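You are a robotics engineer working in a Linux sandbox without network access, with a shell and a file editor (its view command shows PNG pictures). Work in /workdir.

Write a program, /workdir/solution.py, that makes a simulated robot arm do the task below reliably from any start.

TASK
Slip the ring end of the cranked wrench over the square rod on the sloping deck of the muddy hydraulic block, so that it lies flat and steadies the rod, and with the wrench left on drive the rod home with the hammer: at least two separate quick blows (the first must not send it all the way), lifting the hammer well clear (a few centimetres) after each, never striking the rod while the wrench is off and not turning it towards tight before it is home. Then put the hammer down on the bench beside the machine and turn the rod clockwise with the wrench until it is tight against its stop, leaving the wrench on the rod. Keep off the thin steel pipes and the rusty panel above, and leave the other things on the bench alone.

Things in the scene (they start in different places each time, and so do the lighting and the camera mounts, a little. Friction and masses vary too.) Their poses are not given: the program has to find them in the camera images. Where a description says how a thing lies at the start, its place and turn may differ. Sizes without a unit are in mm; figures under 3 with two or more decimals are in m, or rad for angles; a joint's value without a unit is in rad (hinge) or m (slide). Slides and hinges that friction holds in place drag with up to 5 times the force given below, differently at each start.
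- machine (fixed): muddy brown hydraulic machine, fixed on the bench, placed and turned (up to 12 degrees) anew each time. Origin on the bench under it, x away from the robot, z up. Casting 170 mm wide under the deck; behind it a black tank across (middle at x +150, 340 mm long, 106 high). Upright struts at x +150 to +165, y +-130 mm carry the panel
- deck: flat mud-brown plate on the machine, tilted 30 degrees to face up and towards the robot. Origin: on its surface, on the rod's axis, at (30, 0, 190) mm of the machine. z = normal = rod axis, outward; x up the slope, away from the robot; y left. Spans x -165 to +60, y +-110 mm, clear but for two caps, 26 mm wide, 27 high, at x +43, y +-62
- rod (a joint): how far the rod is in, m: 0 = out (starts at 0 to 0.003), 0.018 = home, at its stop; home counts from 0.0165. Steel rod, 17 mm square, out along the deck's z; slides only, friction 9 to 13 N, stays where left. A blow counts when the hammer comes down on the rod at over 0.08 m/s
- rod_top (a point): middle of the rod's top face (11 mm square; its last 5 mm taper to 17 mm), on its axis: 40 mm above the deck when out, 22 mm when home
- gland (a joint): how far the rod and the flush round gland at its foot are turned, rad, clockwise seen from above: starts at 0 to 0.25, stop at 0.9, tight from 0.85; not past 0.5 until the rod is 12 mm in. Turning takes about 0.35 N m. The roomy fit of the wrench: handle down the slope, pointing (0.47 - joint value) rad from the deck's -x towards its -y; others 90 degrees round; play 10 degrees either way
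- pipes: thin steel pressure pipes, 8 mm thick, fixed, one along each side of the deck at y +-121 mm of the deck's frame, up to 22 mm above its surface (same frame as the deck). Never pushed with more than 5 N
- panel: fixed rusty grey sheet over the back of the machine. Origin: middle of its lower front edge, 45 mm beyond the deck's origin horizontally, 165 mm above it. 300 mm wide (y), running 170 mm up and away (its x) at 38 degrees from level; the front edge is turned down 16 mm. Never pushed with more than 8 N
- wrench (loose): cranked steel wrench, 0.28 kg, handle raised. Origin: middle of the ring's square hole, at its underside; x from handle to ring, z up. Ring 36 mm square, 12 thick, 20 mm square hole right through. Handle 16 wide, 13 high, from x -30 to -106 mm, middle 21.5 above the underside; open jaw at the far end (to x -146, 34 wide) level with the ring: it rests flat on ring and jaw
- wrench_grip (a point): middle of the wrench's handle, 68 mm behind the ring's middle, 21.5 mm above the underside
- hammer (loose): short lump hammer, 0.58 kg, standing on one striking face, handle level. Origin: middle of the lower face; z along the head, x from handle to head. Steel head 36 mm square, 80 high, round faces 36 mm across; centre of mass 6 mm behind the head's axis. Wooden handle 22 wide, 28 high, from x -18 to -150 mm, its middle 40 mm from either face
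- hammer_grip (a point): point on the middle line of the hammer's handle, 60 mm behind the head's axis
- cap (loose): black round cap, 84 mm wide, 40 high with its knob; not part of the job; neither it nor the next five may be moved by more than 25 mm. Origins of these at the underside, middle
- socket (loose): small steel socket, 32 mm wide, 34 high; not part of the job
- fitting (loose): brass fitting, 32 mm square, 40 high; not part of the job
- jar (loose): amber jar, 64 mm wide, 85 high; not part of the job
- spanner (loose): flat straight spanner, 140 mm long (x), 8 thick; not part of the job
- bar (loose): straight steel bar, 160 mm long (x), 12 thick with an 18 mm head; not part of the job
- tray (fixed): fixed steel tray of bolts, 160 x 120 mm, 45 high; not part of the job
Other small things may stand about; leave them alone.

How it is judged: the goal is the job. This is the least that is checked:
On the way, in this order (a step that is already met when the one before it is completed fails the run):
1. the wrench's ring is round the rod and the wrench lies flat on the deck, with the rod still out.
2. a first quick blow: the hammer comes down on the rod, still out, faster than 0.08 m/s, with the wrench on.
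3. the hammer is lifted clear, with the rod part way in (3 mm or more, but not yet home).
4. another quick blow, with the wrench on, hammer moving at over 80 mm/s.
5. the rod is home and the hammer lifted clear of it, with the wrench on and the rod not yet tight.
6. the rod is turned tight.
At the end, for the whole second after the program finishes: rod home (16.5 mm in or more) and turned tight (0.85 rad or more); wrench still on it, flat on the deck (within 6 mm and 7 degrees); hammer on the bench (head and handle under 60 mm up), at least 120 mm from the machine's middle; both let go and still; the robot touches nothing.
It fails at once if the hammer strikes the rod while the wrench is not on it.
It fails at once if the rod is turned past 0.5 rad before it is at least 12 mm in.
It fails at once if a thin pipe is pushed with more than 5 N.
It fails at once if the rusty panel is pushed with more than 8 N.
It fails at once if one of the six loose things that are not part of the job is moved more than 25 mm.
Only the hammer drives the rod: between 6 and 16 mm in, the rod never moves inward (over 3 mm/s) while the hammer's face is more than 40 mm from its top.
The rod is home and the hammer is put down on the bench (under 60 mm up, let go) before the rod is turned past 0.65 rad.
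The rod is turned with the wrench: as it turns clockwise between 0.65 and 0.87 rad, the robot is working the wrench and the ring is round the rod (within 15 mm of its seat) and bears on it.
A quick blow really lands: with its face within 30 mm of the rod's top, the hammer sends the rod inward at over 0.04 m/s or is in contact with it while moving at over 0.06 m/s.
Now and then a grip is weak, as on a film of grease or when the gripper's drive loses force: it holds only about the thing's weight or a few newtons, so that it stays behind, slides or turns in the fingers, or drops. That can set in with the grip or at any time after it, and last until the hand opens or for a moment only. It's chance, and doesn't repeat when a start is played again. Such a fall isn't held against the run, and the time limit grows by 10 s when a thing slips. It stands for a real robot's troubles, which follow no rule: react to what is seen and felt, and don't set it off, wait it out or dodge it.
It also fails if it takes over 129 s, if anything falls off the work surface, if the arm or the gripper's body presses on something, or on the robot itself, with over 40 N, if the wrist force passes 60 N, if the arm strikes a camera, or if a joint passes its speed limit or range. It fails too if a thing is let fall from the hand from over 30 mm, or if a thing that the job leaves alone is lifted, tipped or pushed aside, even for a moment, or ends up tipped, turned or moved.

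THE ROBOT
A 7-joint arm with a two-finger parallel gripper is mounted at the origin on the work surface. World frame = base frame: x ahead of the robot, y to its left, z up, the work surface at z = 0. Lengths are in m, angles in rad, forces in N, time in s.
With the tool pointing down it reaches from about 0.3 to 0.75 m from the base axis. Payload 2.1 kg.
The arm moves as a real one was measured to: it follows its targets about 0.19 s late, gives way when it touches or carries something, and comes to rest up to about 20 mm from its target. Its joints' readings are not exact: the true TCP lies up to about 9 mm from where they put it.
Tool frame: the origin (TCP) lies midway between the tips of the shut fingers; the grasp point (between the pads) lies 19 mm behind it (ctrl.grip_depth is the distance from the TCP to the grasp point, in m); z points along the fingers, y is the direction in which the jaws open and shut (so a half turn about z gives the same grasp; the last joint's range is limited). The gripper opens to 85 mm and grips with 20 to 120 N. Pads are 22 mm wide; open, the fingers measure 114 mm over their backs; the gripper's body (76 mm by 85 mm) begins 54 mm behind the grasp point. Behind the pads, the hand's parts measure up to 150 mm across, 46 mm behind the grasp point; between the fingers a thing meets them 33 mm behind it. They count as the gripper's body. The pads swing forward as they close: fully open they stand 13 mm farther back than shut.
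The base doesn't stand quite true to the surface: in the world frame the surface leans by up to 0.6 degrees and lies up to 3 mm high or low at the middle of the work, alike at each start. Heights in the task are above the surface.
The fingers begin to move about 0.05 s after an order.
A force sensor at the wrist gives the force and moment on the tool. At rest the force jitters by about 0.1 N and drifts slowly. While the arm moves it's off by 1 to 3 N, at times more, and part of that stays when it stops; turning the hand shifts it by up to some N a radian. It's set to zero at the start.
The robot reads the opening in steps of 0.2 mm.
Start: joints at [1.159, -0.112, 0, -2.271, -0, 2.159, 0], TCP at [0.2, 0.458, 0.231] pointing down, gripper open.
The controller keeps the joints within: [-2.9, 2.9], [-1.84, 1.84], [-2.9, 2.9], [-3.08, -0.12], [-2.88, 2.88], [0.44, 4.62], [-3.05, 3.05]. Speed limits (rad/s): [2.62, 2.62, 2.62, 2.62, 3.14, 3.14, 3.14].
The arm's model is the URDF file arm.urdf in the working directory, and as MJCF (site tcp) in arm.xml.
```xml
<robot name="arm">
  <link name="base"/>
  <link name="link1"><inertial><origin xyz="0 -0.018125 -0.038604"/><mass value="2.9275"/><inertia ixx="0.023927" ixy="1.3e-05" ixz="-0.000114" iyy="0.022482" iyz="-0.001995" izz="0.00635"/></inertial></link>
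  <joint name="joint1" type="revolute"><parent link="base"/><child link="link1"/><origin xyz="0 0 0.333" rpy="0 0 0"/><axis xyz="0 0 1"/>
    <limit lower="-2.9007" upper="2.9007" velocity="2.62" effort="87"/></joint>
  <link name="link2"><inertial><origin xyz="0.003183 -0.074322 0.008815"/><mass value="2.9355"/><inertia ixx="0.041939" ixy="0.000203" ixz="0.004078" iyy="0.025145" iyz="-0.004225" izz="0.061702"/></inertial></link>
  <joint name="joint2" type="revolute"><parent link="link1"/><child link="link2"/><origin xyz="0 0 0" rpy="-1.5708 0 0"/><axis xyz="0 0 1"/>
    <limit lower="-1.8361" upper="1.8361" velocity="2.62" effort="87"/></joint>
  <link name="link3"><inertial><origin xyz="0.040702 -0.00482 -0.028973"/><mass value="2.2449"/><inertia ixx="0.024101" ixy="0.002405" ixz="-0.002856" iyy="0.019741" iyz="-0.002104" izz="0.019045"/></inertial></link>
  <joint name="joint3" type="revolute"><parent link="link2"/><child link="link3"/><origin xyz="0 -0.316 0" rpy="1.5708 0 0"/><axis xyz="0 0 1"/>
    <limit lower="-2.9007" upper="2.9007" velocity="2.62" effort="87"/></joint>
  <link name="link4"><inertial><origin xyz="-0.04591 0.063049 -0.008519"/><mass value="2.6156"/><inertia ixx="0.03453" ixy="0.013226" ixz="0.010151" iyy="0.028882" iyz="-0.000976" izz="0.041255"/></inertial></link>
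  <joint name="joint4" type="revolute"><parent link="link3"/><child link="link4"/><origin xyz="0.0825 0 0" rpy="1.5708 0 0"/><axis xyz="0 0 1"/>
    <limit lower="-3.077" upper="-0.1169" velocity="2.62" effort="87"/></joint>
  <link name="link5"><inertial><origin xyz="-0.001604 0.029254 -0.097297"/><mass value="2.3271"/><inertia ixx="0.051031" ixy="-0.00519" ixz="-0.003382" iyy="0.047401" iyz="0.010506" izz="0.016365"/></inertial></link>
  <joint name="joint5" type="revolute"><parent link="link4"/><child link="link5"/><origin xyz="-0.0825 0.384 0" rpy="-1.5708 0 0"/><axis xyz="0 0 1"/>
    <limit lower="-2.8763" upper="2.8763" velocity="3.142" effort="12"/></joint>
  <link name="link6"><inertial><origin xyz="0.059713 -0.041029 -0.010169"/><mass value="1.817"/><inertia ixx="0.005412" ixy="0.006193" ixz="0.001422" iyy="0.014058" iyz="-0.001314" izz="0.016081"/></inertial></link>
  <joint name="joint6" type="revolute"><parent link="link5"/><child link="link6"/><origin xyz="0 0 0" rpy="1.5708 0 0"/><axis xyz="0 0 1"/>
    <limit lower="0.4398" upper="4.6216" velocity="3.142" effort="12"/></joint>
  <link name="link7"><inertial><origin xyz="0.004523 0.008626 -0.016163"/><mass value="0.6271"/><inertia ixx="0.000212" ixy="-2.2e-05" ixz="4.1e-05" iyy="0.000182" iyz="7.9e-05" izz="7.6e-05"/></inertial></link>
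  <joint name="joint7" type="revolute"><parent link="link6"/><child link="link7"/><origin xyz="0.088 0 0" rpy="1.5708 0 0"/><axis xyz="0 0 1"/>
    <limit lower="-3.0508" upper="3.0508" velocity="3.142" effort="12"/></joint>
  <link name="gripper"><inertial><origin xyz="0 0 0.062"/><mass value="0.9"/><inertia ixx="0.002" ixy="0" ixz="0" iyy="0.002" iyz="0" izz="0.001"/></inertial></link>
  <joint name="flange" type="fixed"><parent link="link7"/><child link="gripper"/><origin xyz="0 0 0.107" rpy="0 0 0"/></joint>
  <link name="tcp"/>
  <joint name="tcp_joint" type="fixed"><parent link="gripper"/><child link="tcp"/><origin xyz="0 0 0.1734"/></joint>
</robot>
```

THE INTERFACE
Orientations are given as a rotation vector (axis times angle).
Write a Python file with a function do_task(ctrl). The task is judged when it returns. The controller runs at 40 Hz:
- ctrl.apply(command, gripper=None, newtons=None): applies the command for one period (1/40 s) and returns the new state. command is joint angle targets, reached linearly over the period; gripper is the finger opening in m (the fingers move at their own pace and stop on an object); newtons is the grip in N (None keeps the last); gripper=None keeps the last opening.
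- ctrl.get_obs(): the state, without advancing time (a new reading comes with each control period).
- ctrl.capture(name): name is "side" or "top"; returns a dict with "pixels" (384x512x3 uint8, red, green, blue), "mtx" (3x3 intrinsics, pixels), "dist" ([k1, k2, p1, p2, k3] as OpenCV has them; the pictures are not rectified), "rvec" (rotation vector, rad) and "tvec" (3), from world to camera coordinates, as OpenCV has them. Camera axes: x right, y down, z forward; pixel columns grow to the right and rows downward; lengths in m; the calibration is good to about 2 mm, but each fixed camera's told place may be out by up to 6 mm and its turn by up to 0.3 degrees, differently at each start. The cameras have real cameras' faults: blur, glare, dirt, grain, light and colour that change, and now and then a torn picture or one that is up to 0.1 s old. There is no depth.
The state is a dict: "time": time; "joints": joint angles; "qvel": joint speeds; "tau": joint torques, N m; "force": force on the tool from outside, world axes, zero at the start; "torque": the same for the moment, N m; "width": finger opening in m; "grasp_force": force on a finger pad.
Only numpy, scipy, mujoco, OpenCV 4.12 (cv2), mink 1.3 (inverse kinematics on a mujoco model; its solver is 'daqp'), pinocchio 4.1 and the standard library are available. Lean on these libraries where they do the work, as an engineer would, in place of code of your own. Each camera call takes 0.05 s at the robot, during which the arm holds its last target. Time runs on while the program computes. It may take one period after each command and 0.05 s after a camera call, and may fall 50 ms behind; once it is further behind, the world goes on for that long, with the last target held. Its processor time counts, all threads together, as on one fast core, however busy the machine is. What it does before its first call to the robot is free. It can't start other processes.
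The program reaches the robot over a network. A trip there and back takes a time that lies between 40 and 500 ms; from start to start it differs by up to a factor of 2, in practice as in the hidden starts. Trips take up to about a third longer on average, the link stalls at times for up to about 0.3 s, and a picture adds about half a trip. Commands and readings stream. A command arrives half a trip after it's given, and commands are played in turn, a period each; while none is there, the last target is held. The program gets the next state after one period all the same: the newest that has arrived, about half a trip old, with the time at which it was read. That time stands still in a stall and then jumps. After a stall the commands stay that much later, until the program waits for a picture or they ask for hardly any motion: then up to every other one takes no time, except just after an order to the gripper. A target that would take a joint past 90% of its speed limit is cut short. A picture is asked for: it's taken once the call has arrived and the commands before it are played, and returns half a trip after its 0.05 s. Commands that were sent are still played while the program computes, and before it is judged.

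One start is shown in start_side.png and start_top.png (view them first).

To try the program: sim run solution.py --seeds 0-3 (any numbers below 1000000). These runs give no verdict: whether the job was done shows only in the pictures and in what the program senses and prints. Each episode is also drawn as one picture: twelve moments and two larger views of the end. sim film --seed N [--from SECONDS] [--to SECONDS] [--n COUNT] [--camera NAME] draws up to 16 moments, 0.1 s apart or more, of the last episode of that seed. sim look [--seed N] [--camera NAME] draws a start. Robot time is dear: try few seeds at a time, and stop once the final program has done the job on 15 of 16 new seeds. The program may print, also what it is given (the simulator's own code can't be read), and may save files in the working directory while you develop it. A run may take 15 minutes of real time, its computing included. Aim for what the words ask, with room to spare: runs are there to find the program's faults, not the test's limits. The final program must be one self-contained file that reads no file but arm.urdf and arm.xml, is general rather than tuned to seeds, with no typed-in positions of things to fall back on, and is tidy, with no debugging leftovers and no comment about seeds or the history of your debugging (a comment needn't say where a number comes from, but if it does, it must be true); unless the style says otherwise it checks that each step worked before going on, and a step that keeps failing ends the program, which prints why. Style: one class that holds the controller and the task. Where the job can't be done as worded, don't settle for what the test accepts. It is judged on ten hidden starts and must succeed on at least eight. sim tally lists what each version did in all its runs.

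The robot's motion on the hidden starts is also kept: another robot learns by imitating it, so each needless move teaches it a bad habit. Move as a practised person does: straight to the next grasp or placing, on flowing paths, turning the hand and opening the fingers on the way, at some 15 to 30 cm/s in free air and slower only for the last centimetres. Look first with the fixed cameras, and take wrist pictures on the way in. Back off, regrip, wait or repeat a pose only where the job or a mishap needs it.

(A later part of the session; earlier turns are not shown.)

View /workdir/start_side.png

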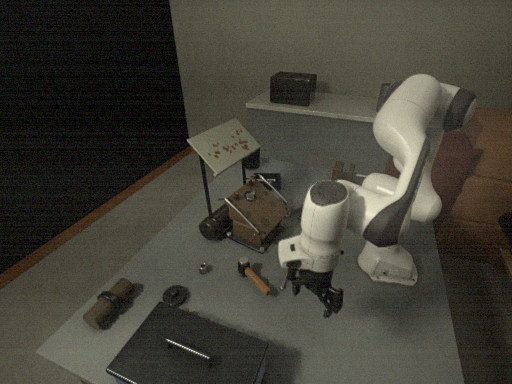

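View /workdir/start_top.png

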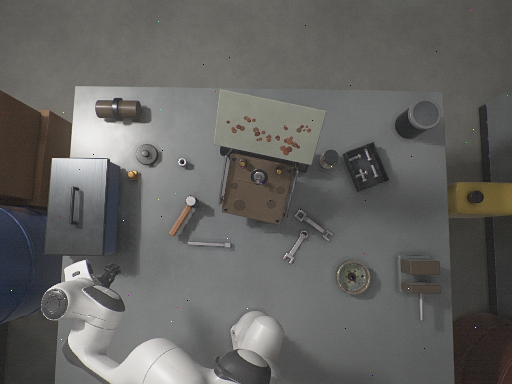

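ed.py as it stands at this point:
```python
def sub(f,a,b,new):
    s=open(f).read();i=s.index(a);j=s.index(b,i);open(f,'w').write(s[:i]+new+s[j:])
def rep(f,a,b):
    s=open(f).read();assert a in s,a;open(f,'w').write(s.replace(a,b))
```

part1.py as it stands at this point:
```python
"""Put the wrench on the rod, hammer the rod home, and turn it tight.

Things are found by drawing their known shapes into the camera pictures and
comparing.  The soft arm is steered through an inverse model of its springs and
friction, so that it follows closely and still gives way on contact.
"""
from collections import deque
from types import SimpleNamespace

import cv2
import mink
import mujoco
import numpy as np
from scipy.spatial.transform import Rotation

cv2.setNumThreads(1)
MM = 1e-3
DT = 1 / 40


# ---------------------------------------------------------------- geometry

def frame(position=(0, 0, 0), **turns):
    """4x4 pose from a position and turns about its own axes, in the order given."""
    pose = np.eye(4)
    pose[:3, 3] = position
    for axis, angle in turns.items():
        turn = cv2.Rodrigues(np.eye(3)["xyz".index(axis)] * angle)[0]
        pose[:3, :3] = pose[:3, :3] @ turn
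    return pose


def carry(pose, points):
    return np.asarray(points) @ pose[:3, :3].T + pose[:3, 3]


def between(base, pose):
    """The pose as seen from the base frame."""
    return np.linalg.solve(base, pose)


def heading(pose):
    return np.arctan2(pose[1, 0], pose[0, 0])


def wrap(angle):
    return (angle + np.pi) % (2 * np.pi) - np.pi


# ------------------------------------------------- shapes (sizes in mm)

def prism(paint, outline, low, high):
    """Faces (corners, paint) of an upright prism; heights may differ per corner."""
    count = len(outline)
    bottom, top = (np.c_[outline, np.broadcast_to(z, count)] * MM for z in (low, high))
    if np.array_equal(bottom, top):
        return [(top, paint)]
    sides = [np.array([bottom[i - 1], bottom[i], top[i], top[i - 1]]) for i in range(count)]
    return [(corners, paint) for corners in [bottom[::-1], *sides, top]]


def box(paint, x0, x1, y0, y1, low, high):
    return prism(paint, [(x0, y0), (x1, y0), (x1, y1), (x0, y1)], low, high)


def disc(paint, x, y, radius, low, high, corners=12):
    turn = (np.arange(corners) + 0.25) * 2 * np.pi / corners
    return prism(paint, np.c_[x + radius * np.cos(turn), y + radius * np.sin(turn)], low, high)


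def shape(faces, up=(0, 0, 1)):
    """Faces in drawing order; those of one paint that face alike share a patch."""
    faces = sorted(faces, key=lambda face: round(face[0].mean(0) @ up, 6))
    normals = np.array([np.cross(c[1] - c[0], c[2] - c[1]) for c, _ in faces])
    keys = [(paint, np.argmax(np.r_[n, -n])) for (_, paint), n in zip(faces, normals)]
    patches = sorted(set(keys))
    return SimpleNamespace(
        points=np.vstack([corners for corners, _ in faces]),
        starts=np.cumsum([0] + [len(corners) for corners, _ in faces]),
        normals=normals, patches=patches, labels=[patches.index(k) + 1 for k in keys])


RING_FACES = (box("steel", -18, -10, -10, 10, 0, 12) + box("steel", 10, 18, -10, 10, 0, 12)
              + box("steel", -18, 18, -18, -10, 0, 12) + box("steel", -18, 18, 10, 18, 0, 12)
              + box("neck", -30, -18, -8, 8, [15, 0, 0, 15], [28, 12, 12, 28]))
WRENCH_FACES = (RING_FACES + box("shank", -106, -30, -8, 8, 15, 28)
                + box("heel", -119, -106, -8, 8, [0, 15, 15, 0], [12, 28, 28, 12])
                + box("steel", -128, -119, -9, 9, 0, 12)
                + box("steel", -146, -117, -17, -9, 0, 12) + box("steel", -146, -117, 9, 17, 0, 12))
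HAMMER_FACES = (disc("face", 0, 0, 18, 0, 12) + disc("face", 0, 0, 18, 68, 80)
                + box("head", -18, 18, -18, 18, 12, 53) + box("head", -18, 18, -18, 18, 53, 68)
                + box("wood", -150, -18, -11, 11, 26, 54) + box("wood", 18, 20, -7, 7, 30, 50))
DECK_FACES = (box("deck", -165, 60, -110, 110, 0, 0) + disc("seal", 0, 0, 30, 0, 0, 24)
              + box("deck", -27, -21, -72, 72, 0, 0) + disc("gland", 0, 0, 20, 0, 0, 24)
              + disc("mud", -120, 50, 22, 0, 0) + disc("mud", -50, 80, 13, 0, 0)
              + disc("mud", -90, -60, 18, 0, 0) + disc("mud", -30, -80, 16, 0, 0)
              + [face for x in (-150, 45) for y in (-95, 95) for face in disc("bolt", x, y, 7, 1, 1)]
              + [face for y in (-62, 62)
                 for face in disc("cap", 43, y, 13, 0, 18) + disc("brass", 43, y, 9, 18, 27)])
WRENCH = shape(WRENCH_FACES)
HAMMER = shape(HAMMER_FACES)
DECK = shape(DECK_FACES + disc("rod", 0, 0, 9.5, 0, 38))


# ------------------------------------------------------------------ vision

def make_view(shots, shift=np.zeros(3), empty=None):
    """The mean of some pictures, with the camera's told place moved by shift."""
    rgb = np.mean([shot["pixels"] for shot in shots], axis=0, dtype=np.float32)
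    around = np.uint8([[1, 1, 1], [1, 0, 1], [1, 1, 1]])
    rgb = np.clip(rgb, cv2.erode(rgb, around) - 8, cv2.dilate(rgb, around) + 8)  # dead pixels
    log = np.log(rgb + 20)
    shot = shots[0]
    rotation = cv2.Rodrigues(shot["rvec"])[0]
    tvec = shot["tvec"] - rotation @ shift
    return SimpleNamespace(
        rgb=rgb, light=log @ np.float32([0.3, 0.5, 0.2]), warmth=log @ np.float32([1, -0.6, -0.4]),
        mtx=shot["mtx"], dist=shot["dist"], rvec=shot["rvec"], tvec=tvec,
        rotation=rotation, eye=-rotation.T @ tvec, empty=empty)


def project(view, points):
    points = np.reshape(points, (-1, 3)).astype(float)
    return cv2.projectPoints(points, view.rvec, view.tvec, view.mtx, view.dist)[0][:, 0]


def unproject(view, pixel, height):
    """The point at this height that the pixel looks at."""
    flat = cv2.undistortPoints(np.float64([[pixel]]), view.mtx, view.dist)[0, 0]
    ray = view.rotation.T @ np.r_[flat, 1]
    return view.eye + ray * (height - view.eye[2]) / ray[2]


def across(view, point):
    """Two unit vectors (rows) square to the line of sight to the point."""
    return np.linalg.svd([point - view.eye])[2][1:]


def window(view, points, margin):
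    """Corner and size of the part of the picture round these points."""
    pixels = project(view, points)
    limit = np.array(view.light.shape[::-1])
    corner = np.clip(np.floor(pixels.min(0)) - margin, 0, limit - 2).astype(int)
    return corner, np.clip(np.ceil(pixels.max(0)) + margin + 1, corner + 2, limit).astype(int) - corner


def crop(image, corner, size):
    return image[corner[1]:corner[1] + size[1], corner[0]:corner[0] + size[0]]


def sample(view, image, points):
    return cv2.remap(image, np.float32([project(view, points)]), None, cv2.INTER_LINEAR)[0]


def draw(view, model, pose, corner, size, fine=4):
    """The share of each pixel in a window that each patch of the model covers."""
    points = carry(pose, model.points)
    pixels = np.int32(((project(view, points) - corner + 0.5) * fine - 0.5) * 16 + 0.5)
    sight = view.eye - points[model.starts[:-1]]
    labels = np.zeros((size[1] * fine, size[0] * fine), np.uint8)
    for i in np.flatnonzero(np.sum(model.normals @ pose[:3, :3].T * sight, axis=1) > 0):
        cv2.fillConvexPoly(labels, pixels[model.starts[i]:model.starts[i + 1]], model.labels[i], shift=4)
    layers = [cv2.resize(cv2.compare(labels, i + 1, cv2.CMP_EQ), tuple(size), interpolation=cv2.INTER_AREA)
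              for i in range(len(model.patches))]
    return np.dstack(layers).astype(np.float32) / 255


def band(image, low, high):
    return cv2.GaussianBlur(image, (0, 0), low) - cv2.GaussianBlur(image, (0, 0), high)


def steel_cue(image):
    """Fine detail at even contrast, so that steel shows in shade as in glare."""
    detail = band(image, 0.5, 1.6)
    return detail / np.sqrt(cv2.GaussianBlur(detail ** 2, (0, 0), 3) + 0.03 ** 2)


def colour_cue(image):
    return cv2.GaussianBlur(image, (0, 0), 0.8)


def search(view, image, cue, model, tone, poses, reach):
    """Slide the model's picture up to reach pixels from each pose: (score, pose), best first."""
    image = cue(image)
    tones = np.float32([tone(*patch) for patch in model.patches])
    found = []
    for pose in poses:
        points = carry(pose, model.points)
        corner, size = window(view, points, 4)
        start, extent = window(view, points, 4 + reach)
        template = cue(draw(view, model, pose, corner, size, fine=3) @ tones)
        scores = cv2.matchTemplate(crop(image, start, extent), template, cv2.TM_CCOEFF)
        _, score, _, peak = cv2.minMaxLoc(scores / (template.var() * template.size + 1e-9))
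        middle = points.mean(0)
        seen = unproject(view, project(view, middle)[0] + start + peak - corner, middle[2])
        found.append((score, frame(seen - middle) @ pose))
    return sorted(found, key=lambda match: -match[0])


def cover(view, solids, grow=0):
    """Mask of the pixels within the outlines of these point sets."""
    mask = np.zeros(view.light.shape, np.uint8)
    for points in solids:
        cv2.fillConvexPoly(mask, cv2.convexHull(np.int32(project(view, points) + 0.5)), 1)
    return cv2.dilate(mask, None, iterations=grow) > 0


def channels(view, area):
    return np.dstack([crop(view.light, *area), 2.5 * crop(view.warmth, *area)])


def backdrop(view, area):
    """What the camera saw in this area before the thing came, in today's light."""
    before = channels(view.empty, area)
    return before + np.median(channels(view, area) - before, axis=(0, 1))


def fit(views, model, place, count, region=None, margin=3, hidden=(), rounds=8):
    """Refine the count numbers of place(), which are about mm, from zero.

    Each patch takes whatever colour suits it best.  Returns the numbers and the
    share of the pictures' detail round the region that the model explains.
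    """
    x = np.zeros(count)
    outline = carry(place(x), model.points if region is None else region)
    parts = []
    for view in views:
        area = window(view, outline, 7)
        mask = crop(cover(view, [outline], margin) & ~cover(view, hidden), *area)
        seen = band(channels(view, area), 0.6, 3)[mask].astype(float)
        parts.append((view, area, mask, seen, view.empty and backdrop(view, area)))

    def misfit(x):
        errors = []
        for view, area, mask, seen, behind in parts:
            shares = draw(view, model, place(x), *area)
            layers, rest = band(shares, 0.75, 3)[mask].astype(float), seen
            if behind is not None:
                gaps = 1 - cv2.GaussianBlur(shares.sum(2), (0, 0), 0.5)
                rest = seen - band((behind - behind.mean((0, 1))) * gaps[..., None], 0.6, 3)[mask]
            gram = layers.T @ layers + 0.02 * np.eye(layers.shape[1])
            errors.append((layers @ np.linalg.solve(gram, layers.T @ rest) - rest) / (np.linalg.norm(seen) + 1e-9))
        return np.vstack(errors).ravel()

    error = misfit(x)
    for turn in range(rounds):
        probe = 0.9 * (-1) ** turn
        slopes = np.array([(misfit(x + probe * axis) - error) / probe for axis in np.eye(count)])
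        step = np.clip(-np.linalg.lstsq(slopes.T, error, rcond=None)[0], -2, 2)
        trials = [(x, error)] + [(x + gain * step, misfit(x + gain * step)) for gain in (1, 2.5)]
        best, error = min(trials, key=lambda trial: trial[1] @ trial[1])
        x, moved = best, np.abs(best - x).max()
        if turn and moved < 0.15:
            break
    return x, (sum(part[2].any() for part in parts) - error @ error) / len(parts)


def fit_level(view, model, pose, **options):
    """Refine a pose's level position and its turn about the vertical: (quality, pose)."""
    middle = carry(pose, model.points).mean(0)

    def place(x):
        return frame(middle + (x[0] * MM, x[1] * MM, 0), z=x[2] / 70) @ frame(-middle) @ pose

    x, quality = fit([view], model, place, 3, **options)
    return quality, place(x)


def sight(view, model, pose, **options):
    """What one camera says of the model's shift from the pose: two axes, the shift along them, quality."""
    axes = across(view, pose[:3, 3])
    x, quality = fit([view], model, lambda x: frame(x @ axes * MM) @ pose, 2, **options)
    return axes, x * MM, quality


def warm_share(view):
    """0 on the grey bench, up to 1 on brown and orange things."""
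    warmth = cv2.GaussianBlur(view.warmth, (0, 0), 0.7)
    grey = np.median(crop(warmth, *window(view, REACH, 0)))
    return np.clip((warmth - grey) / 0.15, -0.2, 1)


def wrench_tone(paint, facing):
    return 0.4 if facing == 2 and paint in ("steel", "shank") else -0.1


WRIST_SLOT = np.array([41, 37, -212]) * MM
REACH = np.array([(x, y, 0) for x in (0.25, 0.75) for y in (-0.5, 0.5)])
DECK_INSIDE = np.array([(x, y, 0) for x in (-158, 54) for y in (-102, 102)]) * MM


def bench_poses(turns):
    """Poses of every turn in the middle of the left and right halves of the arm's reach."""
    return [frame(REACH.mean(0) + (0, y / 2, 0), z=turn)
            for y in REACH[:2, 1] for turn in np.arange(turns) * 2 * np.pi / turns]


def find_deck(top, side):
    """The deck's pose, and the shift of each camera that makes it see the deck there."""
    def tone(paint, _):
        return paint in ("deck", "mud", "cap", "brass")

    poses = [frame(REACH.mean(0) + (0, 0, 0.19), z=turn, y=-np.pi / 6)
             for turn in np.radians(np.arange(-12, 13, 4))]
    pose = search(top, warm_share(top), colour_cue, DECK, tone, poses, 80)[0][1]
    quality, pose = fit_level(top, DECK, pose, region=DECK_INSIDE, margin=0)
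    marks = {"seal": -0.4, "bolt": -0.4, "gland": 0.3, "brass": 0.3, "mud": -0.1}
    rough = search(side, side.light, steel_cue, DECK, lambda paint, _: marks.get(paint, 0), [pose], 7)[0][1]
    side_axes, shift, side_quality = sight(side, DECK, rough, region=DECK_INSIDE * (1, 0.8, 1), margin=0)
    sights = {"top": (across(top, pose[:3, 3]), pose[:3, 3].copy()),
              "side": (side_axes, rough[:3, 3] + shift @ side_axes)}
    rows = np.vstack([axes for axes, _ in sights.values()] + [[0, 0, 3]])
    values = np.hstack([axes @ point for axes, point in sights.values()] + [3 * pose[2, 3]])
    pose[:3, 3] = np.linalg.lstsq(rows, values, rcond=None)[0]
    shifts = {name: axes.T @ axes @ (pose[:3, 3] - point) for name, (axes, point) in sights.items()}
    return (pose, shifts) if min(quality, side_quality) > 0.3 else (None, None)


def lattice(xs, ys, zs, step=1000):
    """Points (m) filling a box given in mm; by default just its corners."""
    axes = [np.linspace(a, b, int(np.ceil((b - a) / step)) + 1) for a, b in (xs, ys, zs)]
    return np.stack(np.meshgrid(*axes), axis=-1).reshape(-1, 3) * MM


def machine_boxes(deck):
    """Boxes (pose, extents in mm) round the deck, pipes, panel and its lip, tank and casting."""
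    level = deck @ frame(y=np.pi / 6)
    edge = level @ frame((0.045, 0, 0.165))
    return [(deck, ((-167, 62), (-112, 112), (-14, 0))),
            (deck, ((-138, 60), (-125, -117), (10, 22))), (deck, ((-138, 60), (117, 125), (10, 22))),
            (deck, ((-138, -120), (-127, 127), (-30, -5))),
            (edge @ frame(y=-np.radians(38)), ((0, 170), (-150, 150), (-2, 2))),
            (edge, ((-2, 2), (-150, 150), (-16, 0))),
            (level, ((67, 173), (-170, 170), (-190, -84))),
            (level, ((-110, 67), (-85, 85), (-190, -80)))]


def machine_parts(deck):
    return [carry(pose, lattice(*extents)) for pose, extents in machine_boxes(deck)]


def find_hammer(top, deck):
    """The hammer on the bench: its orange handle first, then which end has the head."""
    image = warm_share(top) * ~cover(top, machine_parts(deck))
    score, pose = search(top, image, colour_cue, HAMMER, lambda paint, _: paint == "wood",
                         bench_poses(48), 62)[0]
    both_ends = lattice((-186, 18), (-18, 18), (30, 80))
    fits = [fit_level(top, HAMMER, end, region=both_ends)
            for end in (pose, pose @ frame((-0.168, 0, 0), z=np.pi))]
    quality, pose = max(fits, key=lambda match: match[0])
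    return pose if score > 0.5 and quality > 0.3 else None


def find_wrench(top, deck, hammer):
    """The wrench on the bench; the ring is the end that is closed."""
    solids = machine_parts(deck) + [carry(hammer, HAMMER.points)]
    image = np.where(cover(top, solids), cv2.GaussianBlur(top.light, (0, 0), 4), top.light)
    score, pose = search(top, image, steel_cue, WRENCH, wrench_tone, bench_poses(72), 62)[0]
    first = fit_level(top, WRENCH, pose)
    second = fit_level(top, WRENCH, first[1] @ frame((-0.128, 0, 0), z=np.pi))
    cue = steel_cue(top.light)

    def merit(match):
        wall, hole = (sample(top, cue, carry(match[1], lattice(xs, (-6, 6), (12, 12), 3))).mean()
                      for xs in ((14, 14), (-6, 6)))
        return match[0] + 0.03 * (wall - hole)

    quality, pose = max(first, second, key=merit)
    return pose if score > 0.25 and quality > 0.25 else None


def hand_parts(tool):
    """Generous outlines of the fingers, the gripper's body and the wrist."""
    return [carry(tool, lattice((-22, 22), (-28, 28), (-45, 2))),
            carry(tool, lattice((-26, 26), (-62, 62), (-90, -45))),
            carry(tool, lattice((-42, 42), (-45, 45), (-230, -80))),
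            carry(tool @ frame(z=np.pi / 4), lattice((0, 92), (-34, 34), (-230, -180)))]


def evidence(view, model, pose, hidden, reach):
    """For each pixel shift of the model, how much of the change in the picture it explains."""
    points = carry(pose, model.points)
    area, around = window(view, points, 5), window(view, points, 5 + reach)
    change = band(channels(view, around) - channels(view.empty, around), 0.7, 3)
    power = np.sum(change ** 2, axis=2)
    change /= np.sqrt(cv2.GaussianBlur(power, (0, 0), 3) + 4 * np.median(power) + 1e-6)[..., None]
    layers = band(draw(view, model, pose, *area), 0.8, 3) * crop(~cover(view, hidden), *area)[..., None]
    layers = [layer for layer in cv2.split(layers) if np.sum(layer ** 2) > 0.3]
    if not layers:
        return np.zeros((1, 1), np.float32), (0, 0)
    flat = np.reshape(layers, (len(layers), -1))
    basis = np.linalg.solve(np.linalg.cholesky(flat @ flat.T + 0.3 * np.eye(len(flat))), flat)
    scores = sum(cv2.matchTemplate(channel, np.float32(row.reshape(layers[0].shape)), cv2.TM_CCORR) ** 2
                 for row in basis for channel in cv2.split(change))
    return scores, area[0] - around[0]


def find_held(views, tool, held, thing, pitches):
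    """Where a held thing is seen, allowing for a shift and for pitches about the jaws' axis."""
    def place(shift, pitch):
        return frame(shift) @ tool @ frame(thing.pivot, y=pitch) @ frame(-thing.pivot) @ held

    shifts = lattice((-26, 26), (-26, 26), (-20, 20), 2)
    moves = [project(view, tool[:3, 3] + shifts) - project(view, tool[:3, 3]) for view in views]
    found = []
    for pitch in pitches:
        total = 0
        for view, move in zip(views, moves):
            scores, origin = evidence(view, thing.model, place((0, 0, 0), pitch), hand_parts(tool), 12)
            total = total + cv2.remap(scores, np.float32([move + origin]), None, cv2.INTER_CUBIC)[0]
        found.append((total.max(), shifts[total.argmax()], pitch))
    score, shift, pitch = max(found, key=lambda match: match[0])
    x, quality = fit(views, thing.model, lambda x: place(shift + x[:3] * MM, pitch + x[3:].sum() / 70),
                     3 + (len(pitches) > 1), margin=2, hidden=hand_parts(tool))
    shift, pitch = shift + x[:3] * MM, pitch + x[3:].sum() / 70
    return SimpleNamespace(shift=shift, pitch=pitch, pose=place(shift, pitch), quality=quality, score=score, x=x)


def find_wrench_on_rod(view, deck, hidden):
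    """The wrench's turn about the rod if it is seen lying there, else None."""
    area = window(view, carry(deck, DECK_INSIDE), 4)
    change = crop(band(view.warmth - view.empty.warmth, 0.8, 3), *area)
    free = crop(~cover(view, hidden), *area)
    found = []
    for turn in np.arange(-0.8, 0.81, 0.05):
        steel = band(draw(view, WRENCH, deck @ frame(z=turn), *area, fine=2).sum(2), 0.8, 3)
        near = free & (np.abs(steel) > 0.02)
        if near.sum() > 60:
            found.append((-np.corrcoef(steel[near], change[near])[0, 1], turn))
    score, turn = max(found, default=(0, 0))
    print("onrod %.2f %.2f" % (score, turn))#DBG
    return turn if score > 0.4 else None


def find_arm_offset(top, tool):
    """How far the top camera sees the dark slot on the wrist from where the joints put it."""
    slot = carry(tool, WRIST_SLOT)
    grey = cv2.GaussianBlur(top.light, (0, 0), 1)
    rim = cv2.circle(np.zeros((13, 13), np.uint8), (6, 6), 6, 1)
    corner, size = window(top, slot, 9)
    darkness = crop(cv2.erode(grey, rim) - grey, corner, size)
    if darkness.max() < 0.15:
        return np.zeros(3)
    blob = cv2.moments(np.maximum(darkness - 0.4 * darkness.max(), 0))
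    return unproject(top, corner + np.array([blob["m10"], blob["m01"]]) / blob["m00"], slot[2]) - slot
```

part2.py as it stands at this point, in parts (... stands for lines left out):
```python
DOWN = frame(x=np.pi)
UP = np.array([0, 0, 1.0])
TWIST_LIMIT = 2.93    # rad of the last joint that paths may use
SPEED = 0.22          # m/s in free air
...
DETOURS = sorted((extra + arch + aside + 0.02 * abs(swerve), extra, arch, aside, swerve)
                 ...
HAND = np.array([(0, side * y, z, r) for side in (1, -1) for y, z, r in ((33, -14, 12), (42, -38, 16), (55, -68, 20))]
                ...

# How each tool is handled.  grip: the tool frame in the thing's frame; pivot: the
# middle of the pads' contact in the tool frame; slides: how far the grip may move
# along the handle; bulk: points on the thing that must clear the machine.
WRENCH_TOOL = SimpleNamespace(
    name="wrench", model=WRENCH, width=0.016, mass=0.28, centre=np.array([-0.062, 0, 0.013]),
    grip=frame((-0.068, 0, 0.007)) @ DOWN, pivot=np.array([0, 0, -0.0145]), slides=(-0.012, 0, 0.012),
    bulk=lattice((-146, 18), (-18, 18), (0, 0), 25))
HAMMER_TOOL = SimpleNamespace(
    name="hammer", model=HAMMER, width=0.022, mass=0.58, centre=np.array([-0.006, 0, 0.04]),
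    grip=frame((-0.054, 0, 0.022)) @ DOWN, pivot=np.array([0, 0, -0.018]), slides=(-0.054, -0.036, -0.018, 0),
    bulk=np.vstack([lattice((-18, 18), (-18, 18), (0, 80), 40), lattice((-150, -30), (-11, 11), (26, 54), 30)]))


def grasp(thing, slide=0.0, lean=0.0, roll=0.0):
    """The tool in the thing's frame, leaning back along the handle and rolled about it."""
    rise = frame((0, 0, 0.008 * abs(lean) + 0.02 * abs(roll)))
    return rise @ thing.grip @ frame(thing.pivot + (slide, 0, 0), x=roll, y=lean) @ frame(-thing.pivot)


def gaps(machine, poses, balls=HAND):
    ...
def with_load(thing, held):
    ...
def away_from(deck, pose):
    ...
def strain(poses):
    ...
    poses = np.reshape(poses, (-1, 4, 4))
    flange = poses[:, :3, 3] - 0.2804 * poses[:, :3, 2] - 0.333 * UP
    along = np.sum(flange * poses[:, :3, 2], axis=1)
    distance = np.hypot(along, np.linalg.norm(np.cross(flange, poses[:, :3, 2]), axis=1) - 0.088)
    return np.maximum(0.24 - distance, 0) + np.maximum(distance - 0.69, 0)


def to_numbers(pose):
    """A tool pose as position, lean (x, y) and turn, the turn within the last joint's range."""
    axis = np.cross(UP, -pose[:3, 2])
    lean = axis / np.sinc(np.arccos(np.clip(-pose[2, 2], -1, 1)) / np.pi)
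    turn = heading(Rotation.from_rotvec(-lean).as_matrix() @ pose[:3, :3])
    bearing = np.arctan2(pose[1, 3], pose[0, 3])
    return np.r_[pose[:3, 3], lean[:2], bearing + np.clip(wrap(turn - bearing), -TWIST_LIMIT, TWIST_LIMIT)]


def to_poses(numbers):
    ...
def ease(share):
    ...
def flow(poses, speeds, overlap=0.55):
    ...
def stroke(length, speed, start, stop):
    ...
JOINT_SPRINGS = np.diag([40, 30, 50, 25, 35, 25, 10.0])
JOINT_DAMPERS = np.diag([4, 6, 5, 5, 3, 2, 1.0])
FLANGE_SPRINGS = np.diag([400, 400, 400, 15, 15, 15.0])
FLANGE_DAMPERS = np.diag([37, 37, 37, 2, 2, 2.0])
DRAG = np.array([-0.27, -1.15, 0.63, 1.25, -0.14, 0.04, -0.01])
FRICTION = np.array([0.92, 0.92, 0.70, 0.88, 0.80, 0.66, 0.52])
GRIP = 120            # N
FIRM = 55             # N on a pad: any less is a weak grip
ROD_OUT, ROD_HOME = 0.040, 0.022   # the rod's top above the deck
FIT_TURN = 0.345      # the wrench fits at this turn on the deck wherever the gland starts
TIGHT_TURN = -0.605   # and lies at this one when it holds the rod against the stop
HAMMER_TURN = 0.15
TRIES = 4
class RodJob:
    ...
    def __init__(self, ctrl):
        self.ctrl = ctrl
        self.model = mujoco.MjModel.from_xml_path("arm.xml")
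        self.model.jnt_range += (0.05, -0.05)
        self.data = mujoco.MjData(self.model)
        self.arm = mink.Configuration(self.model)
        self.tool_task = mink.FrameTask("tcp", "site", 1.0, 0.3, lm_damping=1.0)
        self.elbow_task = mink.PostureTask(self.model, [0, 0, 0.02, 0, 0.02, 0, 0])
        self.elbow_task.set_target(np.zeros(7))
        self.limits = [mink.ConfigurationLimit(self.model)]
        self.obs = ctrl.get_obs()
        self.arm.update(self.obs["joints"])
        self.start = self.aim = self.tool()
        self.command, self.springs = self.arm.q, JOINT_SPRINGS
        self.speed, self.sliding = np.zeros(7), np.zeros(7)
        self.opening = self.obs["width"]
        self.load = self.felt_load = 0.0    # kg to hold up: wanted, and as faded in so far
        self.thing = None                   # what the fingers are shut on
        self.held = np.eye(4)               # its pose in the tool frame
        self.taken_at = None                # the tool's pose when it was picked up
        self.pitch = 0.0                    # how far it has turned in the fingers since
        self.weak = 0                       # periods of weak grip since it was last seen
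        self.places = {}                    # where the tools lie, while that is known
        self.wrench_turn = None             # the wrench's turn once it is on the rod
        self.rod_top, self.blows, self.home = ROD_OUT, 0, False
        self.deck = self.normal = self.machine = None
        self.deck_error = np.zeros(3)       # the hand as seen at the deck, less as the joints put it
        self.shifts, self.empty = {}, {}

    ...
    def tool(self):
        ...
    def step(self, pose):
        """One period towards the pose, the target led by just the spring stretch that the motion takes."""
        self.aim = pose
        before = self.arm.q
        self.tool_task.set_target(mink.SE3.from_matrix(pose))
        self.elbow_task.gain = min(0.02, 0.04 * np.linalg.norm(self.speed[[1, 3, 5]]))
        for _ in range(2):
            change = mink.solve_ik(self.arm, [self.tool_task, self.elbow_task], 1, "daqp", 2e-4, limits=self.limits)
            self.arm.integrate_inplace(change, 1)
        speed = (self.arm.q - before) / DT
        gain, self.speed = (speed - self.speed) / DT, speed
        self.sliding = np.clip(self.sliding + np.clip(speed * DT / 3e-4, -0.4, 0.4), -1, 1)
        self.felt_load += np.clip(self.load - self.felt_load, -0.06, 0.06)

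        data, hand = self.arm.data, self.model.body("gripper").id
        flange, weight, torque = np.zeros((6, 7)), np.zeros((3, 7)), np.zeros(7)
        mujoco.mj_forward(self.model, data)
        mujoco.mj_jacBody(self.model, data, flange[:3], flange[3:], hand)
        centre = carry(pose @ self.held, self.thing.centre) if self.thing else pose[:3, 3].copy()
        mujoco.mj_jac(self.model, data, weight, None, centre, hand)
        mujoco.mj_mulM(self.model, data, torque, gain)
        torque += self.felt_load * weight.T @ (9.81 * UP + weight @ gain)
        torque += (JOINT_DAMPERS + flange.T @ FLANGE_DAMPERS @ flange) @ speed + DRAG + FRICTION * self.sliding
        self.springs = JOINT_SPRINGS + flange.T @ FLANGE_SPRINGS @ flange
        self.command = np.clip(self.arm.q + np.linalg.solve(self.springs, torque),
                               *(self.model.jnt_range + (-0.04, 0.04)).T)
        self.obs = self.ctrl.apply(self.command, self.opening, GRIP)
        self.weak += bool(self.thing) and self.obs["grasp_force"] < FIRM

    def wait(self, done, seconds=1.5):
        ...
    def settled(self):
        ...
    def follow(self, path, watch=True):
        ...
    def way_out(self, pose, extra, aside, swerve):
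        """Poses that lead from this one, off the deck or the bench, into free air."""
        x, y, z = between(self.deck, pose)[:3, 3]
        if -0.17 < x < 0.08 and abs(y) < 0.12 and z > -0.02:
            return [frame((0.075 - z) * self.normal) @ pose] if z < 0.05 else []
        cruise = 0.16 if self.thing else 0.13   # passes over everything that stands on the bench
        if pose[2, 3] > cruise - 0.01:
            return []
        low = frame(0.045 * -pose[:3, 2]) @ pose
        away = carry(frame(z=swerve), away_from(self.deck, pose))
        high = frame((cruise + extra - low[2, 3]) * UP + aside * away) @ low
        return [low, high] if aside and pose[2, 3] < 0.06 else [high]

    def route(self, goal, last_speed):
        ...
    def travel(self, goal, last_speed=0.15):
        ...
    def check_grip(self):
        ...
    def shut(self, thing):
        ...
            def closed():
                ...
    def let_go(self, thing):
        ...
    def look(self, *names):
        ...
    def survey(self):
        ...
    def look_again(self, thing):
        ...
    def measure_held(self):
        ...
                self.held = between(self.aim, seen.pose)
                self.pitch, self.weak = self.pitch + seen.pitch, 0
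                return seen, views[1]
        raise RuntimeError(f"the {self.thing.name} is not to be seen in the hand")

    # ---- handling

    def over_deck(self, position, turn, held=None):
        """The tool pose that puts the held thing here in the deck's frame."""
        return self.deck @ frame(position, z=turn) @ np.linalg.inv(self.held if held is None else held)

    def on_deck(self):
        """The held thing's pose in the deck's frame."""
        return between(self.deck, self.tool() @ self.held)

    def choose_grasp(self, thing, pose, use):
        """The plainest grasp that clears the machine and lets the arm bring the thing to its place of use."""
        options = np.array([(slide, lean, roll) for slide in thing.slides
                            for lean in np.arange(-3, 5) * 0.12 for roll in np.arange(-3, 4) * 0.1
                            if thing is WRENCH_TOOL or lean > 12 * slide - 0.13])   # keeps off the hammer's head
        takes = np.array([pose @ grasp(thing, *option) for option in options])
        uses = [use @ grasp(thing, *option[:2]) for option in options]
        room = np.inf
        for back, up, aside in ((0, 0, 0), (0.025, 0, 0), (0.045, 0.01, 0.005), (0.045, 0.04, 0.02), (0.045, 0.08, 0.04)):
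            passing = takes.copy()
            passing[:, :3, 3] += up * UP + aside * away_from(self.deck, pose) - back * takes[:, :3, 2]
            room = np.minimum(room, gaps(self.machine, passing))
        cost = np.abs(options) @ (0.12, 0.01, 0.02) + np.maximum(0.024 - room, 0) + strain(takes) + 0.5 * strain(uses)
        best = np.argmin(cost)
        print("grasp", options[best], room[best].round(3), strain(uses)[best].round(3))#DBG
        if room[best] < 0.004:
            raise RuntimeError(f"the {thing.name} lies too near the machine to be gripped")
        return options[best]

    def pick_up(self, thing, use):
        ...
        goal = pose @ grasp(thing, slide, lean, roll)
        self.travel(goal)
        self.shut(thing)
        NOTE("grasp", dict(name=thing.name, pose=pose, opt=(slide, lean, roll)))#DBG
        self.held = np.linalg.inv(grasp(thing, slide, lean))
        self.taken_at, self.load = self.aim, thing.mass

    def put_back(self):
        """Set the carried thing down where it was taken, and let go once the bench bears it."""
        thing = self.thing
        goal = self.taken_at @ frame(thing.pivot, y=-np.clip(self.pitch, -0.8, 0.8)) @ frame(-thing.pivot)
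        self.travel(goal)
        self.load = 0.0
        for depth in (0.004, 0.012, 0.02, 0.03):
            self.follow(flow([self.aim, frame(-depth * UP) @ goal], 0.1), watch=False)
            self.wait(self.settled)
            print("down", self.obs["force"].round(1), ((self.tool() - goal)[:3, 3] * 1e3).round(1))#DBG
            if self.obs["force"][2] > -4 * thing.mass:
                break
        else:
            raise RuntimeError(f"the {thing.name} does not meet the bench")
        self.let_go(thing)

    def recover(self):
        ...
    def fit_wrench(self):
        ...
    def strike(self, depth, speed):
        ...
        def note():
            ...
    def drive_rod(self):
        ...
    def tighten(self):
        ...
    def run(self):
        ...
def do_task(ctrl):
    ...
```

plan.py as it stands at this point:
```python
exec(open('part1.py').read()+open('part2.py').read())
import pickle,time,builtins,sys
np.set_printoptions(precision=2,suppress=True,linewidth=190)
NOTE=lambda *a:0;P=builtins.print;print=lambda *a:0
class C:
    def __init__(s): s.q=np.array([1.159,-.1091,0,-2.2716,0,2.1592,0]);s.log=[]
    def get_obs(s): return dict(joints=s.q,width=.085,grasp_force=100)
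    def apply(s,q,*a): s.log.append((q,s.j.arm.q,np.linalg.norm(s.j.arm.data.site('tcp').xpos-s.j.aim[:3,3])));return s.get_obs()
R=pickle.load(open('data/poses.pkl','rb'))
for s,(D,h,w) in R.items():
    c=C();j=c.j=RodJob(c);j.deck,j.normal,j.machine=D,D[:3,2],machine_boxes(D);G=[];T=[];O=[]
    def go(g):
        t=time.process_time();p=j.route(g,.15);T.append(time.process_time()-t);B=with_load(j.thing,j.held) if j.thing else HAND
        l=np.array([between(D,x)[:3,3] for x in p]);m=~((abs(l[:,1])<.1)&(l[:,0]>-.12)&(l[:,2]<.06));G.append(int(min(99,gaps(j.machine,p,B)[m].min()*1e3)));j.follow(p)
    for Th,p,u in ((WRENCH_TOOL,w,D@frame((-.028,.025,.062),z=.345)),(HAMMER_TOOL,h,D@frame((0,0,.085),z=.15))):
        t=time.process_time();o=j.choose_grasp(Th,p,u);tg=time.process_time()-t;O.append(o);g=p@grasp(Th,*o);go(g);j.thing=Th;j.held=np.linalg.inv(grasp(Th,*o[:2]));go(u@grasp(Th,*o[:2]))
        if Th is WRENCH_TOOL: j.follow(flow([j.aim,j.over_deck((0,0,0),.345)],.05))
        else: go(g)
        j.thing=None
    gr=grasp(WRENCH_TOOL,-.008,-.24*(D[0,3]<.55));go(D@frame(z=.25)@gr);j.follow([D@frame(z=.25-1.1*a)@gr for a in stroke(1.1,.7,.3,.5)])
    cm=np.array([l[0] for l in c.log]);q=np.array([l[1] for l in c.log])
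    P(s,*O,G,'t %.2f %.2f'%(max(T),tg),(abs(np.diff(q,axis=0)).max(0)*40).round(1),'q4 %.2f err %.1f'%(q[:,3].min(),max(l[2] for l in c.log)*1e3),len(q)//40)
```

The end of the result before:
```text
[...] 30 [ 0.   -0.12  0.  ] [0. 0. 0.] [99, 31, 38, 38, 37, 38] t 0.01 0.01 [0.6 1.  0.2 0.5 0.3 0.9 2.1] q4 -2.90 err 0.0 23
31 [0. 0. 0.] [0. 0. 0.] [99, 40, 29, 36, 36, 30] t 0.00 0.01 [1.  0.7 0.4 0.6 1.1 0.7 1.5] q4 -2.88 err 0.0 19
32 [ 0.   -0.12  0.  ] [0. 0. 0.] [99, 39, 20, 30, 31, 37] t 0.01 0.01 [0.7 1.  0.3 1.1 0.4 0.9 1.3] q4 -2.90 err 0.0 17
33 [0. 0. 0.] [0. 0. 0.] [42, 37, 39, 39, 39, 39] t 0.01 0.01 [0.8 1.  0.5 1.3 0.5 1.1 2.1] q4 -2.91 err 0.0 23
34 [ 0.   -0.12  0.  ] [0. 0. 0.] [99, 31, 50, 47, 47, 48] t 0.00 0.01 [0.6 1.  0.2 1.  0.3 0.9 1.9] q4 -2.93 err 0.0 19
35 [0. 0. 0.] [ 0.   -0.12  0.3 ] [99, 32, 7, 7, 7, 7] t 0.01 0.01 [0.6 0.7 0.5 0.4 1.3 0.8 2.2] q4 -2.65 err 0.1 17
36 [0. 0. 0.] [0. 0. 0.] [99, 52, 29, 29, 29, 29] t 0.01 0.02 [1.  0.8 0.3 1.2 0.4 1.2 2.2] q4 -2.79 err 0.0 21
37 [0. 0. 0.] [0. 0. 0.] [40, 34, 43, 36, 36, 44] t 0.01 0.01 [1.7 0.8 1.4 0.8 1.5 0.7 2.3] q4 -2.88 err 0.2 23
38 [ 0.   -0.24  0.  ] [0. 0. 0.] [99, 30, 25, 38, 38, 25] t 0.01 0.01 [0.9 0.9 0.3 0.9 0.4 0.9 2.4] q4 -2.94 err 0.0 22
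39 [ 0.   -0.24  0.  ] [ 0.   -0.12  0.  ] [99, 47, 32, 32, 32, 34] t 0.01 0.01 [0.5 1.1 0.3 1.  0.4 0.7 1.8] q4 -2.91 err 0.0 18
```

```bash
cd /workdir; python - <<'E'
from ed import *
rep('part1.py',"WRIST_SLOT = np.array([41, 37, -212])","WRIST_SLOT = np.array([40.6, 40.6, -213])")
f='part2.py'
sub(f,'def grasp(','def gaps','''def grasp(thing, slide=0.0, lean=0.0, flip=0, roll=0.0):
    """The tool in the thing's frame: leaning back along the handle, rolled about it, perhaps half turned."""
    rise = frame((0, 0, 0.008 * abs(lean) + 0.02 * abs(roll)))
    return rise @ thing.grip @ frame(thing.pivot + (slide, 0, 0), x=roll, y=lean, z=np.pi * flip) @ frame(-thing.pivot)


''')
sub(f,'def to_numbers','def to_numbers','''def twist(poses):
    """For each tool pose, roughly the angle of the last joint."""
    poses = np.reshape(poses, (-1, 4, 4))
    return wrap(np.arctan2(poses[:, 1, 3], poses[:, 0, 3]) - np.arctan2(poses[:, 1, 0], poses[:, 0, 0]))


''')
sub(f,'    def choose_grasp','    def put_back','''    def choose_grasp(self, thing, pose):
        """The plainest grasp that clears the machine and leaves the arm free to use the thing on the deck.

        Returns the tool's pose, the thing's pose in the tool, and the turn at which to use it.
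        """
        options = np.array([(slide, lean, flip, roll) for slide in thing.slides for lean in np.arange(-3, 3) * 0.12
                            for flip in (0, 1) for roll in np.arange(-3, 4) * 0.1
                            if thing is WRENCH_TOOL or lean > 12 * slide - 0.13])   # keeps off the hammer's head
        takes = np.array([pose @ grasp(thing, *option) for option in options])
        holds = np.array([grasp(thing, *option[:3]) for option in options])     # closing takes the roll out
        turns = np.take(thing.turns, options[:, 2].astype(int))
        uses = np.array([self.deck @ frame(thing.hover, z=turn) for turn in turns]) @ holds
        room = np.inf
        for back, up, aside in ((0, 0, 0), (25, 0, 0), (45, 10, 8), (45, 40, 30), (45, 80, 55)):
            passing = takes.copy()
            passing[:, :3, 3] += MM * (up * UP + aside * away_from(self.deck, pose @ thing.grip) - back * takes[:, :3, 2])
            room = np.minimum(room, gaps(self.machine, passing))
        wound = np.abs(twist(takes)) + np.hypot(options[:, 1], options[:, 3]) / 2 - TWIST_LIMIT
        cost = (np.abs(options) @ (0.12, 0.01, 0.004, 0.02) + np.maximum(0.024 - room, 0)
                + 2 * np.maximum(0.012 - room, 0) + strain(takes) + 0.5 * strain(uses)
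                + 0.04 * np.maximum(wound, 0) + (np.abs(twist(uses)) > TWIST_LIMIT - 0.05))
        best = np.argmin(cost)
        print("grasp", options[best], room[best].round(3), strain(uses)[best].round(3), wound[best].round(2))#DBG
        self.opt = options[best]#DBG
        if room[best] < 0.002:
            raise RuntimeError(f"the {thing.name} lies too near the machine to be gripped")
        return takes[best], np.linalg.inv(holds[best]), turns[best]

    def fetch(self, thing):
        """Pick the thing up and bring it over the deck."""
        self.opening = thing.width + SPARE
        if thing.name not in self.places:
            self.look_again(thing)
        pose = self.places.pop(thing.name)
        goal, self.held, self.turn = self.choose_grasp(thing, pose)
        self.travel(goal)
        self.shut(thing)
        NOTE("grasp", dict(name=thing.name, pose=pose, opt=self.opt))#DBG
        self.taken_at, self.load = self.aim, thing.mass
        self.travel(self.over_deck(thing.hover))

''')
sub(f,'    def over_deck','    def on_deck','''    def over_deck(self, position, swing=0.0):
        """The tool pose that puts the held thing here in the deck's frame."""
        return self.deck @ frame(position, z=self.turn + swing) @ np.linalg.inv(self.held)

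''')
rep(f,"    bulk=lattice((-146","    hover=np.array([-0.028, 0.025, 0.062]), turns=(0.345, 0.345),\n    bulk=lattice((-146")
rep(f,"    bulk=np.vstack([lattice((-18","    hover=np.array([0.003, 0, 0.085]), turns=(0.15, 0.65),\n    bulk=np.vstack([lattice((-18")
rep(f,'''        low = frame(0.045 * -pose[:3, 2]) @ pose
        away = carry(frame(z=swerve), away_from(self.deck, pose))
''','''        away = carry(frame(z=swerve), away_from(self.deck, pose))
        # Open fingers have to leave a handle straight; a carried thing may edge away at once.
        low = frame(0.03 * UP + 0.15 * aside * away if self.thing else -0.045 * pose[:3, 2]) @ pose
''')
rep(f,"        self.model.jnt_range += (0.05, -0.05)\n","""        self.range = self.model.jnt_range.T + [[0.05], [-0.05]]
        self.model.jnt_range = self.range.T
        self.model.jnt_limited[6] = False   # the last joint is clipped after solving, lest the arm swing to help it
""")
rep(f,"""        speed = (self.arm.q - before) / DT
""","""        self.arm.update(np.clip(self.arm.q, *self.range))
        speed = (self.arm.q - before) / DT
""")
rep(f,"""np.linalg.solve(self.springs, torque),
                               *(self.model.jnt_range + (-0.04, 0.04)).T)""","np.linalg.solve(self.springs, torque), *(self.range + [[-0.025], [0.025]]))")
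s=open('plan.py').read()
a=s.index("        t=time.process_time();o=j.choose");b=s.index("        else: go(g)")
s=s[:a]+'''        t=time.process_time();g,j.held,j.turn=j.choose_grasp(Th,p);tg=time.process_time()-t;O.append(j.opt if j.opt.any() else '-');go(g);j.thing=Th;go(j.over_deck(Th.hover))
        if Th is WRENCH_TOOL: j.follow(flow([j.aim,j.over_deck((0,0,0))],.05))
'''+s[b:]
s=s.replace("    P(s,*O","    if min(G)<25 or any(type(o)!=str for o in O): P(s,*O")
open('plan.py','w').write(s)
E
OMP_NUM_THREADS=1 python plan.py
```

```text
0 - [0.   0.12 0.   0.  ] [99, 54, 26, 19, 19, 26] t 0.02 0.03 [0.9 0.8 0.6 0.5 1.6 0.7 2.2] q4 -2.87 err 0.1 20
1 - [0.   0.12 0.   0.  ] [60, 32, 28, 22, 22, 28] t 0.04 0.03 [1.  0.9 0.8 1.1 0.8 0.9 2.3] q4 -2.89 err 0.1 22
2 - [-0.05  0.12  0.    0.  ] [33, 33, 19, 9, 9, 19] t 0.04 0.03 [1.2 0.8 0.9 1.  1.6 0.9 1.9] q4 -2.89 err 0.1 24
6 [ 0.   -0.24  0.    0.  ] [0. 0. 1. 0.] [99, 35, 49, 39, 39, 48] t 0.01 0.03 [0.8 1.  0.3 0.9 0.4 0.9 1.8] q4 -2.92 err 0.0 19
10 [ 0.   -0.12  0.    0.  ] [ 0.   -0.12  0.    0.  ] [35, 41, 20, 18, 18, 20] t 0.02 0.03 [1.  1.  0.3 0.9 0.5 0.9 2. ] q4 -2.91 err 0.0 20
11 [ 0.   -0.12  0.    0.  ] - [29, 32, 41, 41, 41, 43] t 0.01 0.03 [0.6 0.6 0.4 0.5 1.2 0.7 2.3] q4 -2.61 err 0.1 18
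14 - - [96, 32, 26, 22, 22, 26] t 0.02 0.03 [0.9 0.8 0.8 1.1 0.7 0.9 2.1] q4 -2.87 err 0.1 21
15 - [0. 0. 1. 0.] [74, 36, 36, 33, 33, 36] t 0.01 0.03 [1.  1.  0.8 1.1 0.6 1.  2. ] q4 -2.95 err 0.1 18
16 [-0.01  0.24  0.   -0.3 ] - [10, 10, 29, 42, 42, 32] t 0.01 0.03 [1.1 1.  1.3 0.8 2.9 1.  4.2] q4 -2.87 err 0.1 21
19 [ 0.   -0.24  0.    0.  ] [0.  0.  0.  0.3] [99, 45, 26, 26, 26, 26] t 0.01 0.03 [0.7 1.1 0.6 0.9 0.7 0.9 0.7] q4 -2.94 err 0.0 16
20 - - [99, 32, 23, 26, 26, 23] t 0.02 0.03 [1.3 0.8 1.  0.6 2.1 0.9 1.9] q4 -2.79 err 0.2 17
25 [ 0.   -0.12  0.    0.  ] - [35, 35, 34, 36, 47, 34] t 0.01 0.03 [0.9 0.9 0.4 0.7 0.4 0.8 1.9] q4 -2.91 err 0.0 21
29 [-0.01  0.24  0.   -0.3 ] [0.   0.12 0.   0.  ] [16, 16, 25, 25, 25, 25] t 0.03 0.03 [2.5 0.9 2.2 1.1 1.8 1.4 2.4] q4 -2.81 err 0.5 24
30 [0.01 0.   0.   0.  ] - [99, 53, 38, 38, 37, 38] t 0.02 0.03 [0.6 1.  0.4 0.6 0.3 0.9 2.1] q4 -2.96 err 0.0 23
32 [ 0.   -0.12  0.    0.  ] - [99, 40, 20, 38, 38, 37] t 0.01 0.03 [0.7 1.  0.3 1.1 0.4 0.9 1.3] q4 -2.90 err 0.0 17
34 [ 0.   -0.12  0.    0.  ] - [99, 32, 50, 47, 47, 48] t 0.00 0.03 [0.6 1.  0.2 0.9 0.3 0.9 1.9] q4 -2.93 err 0.0 19
35 - [ 0.   -0.12  0.    0.3 ] [99, 32, 7, 7, 7, 7] t 0.01 0.03 [0.7 0.7 0.5 0.4 1.3 0.8 2.2] q4 -2.65 err 0.1 18
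36 [0. 0. 1. 0.] - [89, 36, 29, 29, 29, 29] t 0.02 0.03 [0.9 0.8 0.3 1.1 0.4 1.2 2. ] q4 -2.79 err 0.0 20
38 [ 0.   -0.24  0.    0.  ] - [99, 39, 25, 42, 42, 25] t 0.02 0.03 [0.9 0.9 0.3 0.9 0.4 0.9 2.5] q4 -2.93 err 0.0 22
39 [ 0.   -0.24  0.    0.  ] [ 0.   -0.12  0.    0.  ] [99, 47, 32, 35, 35, 34] t 0.01 0.03 [0.5 1.  0.3 1.  0.4 0.7 1.8] q4 -2.91 err 0.0 18
```

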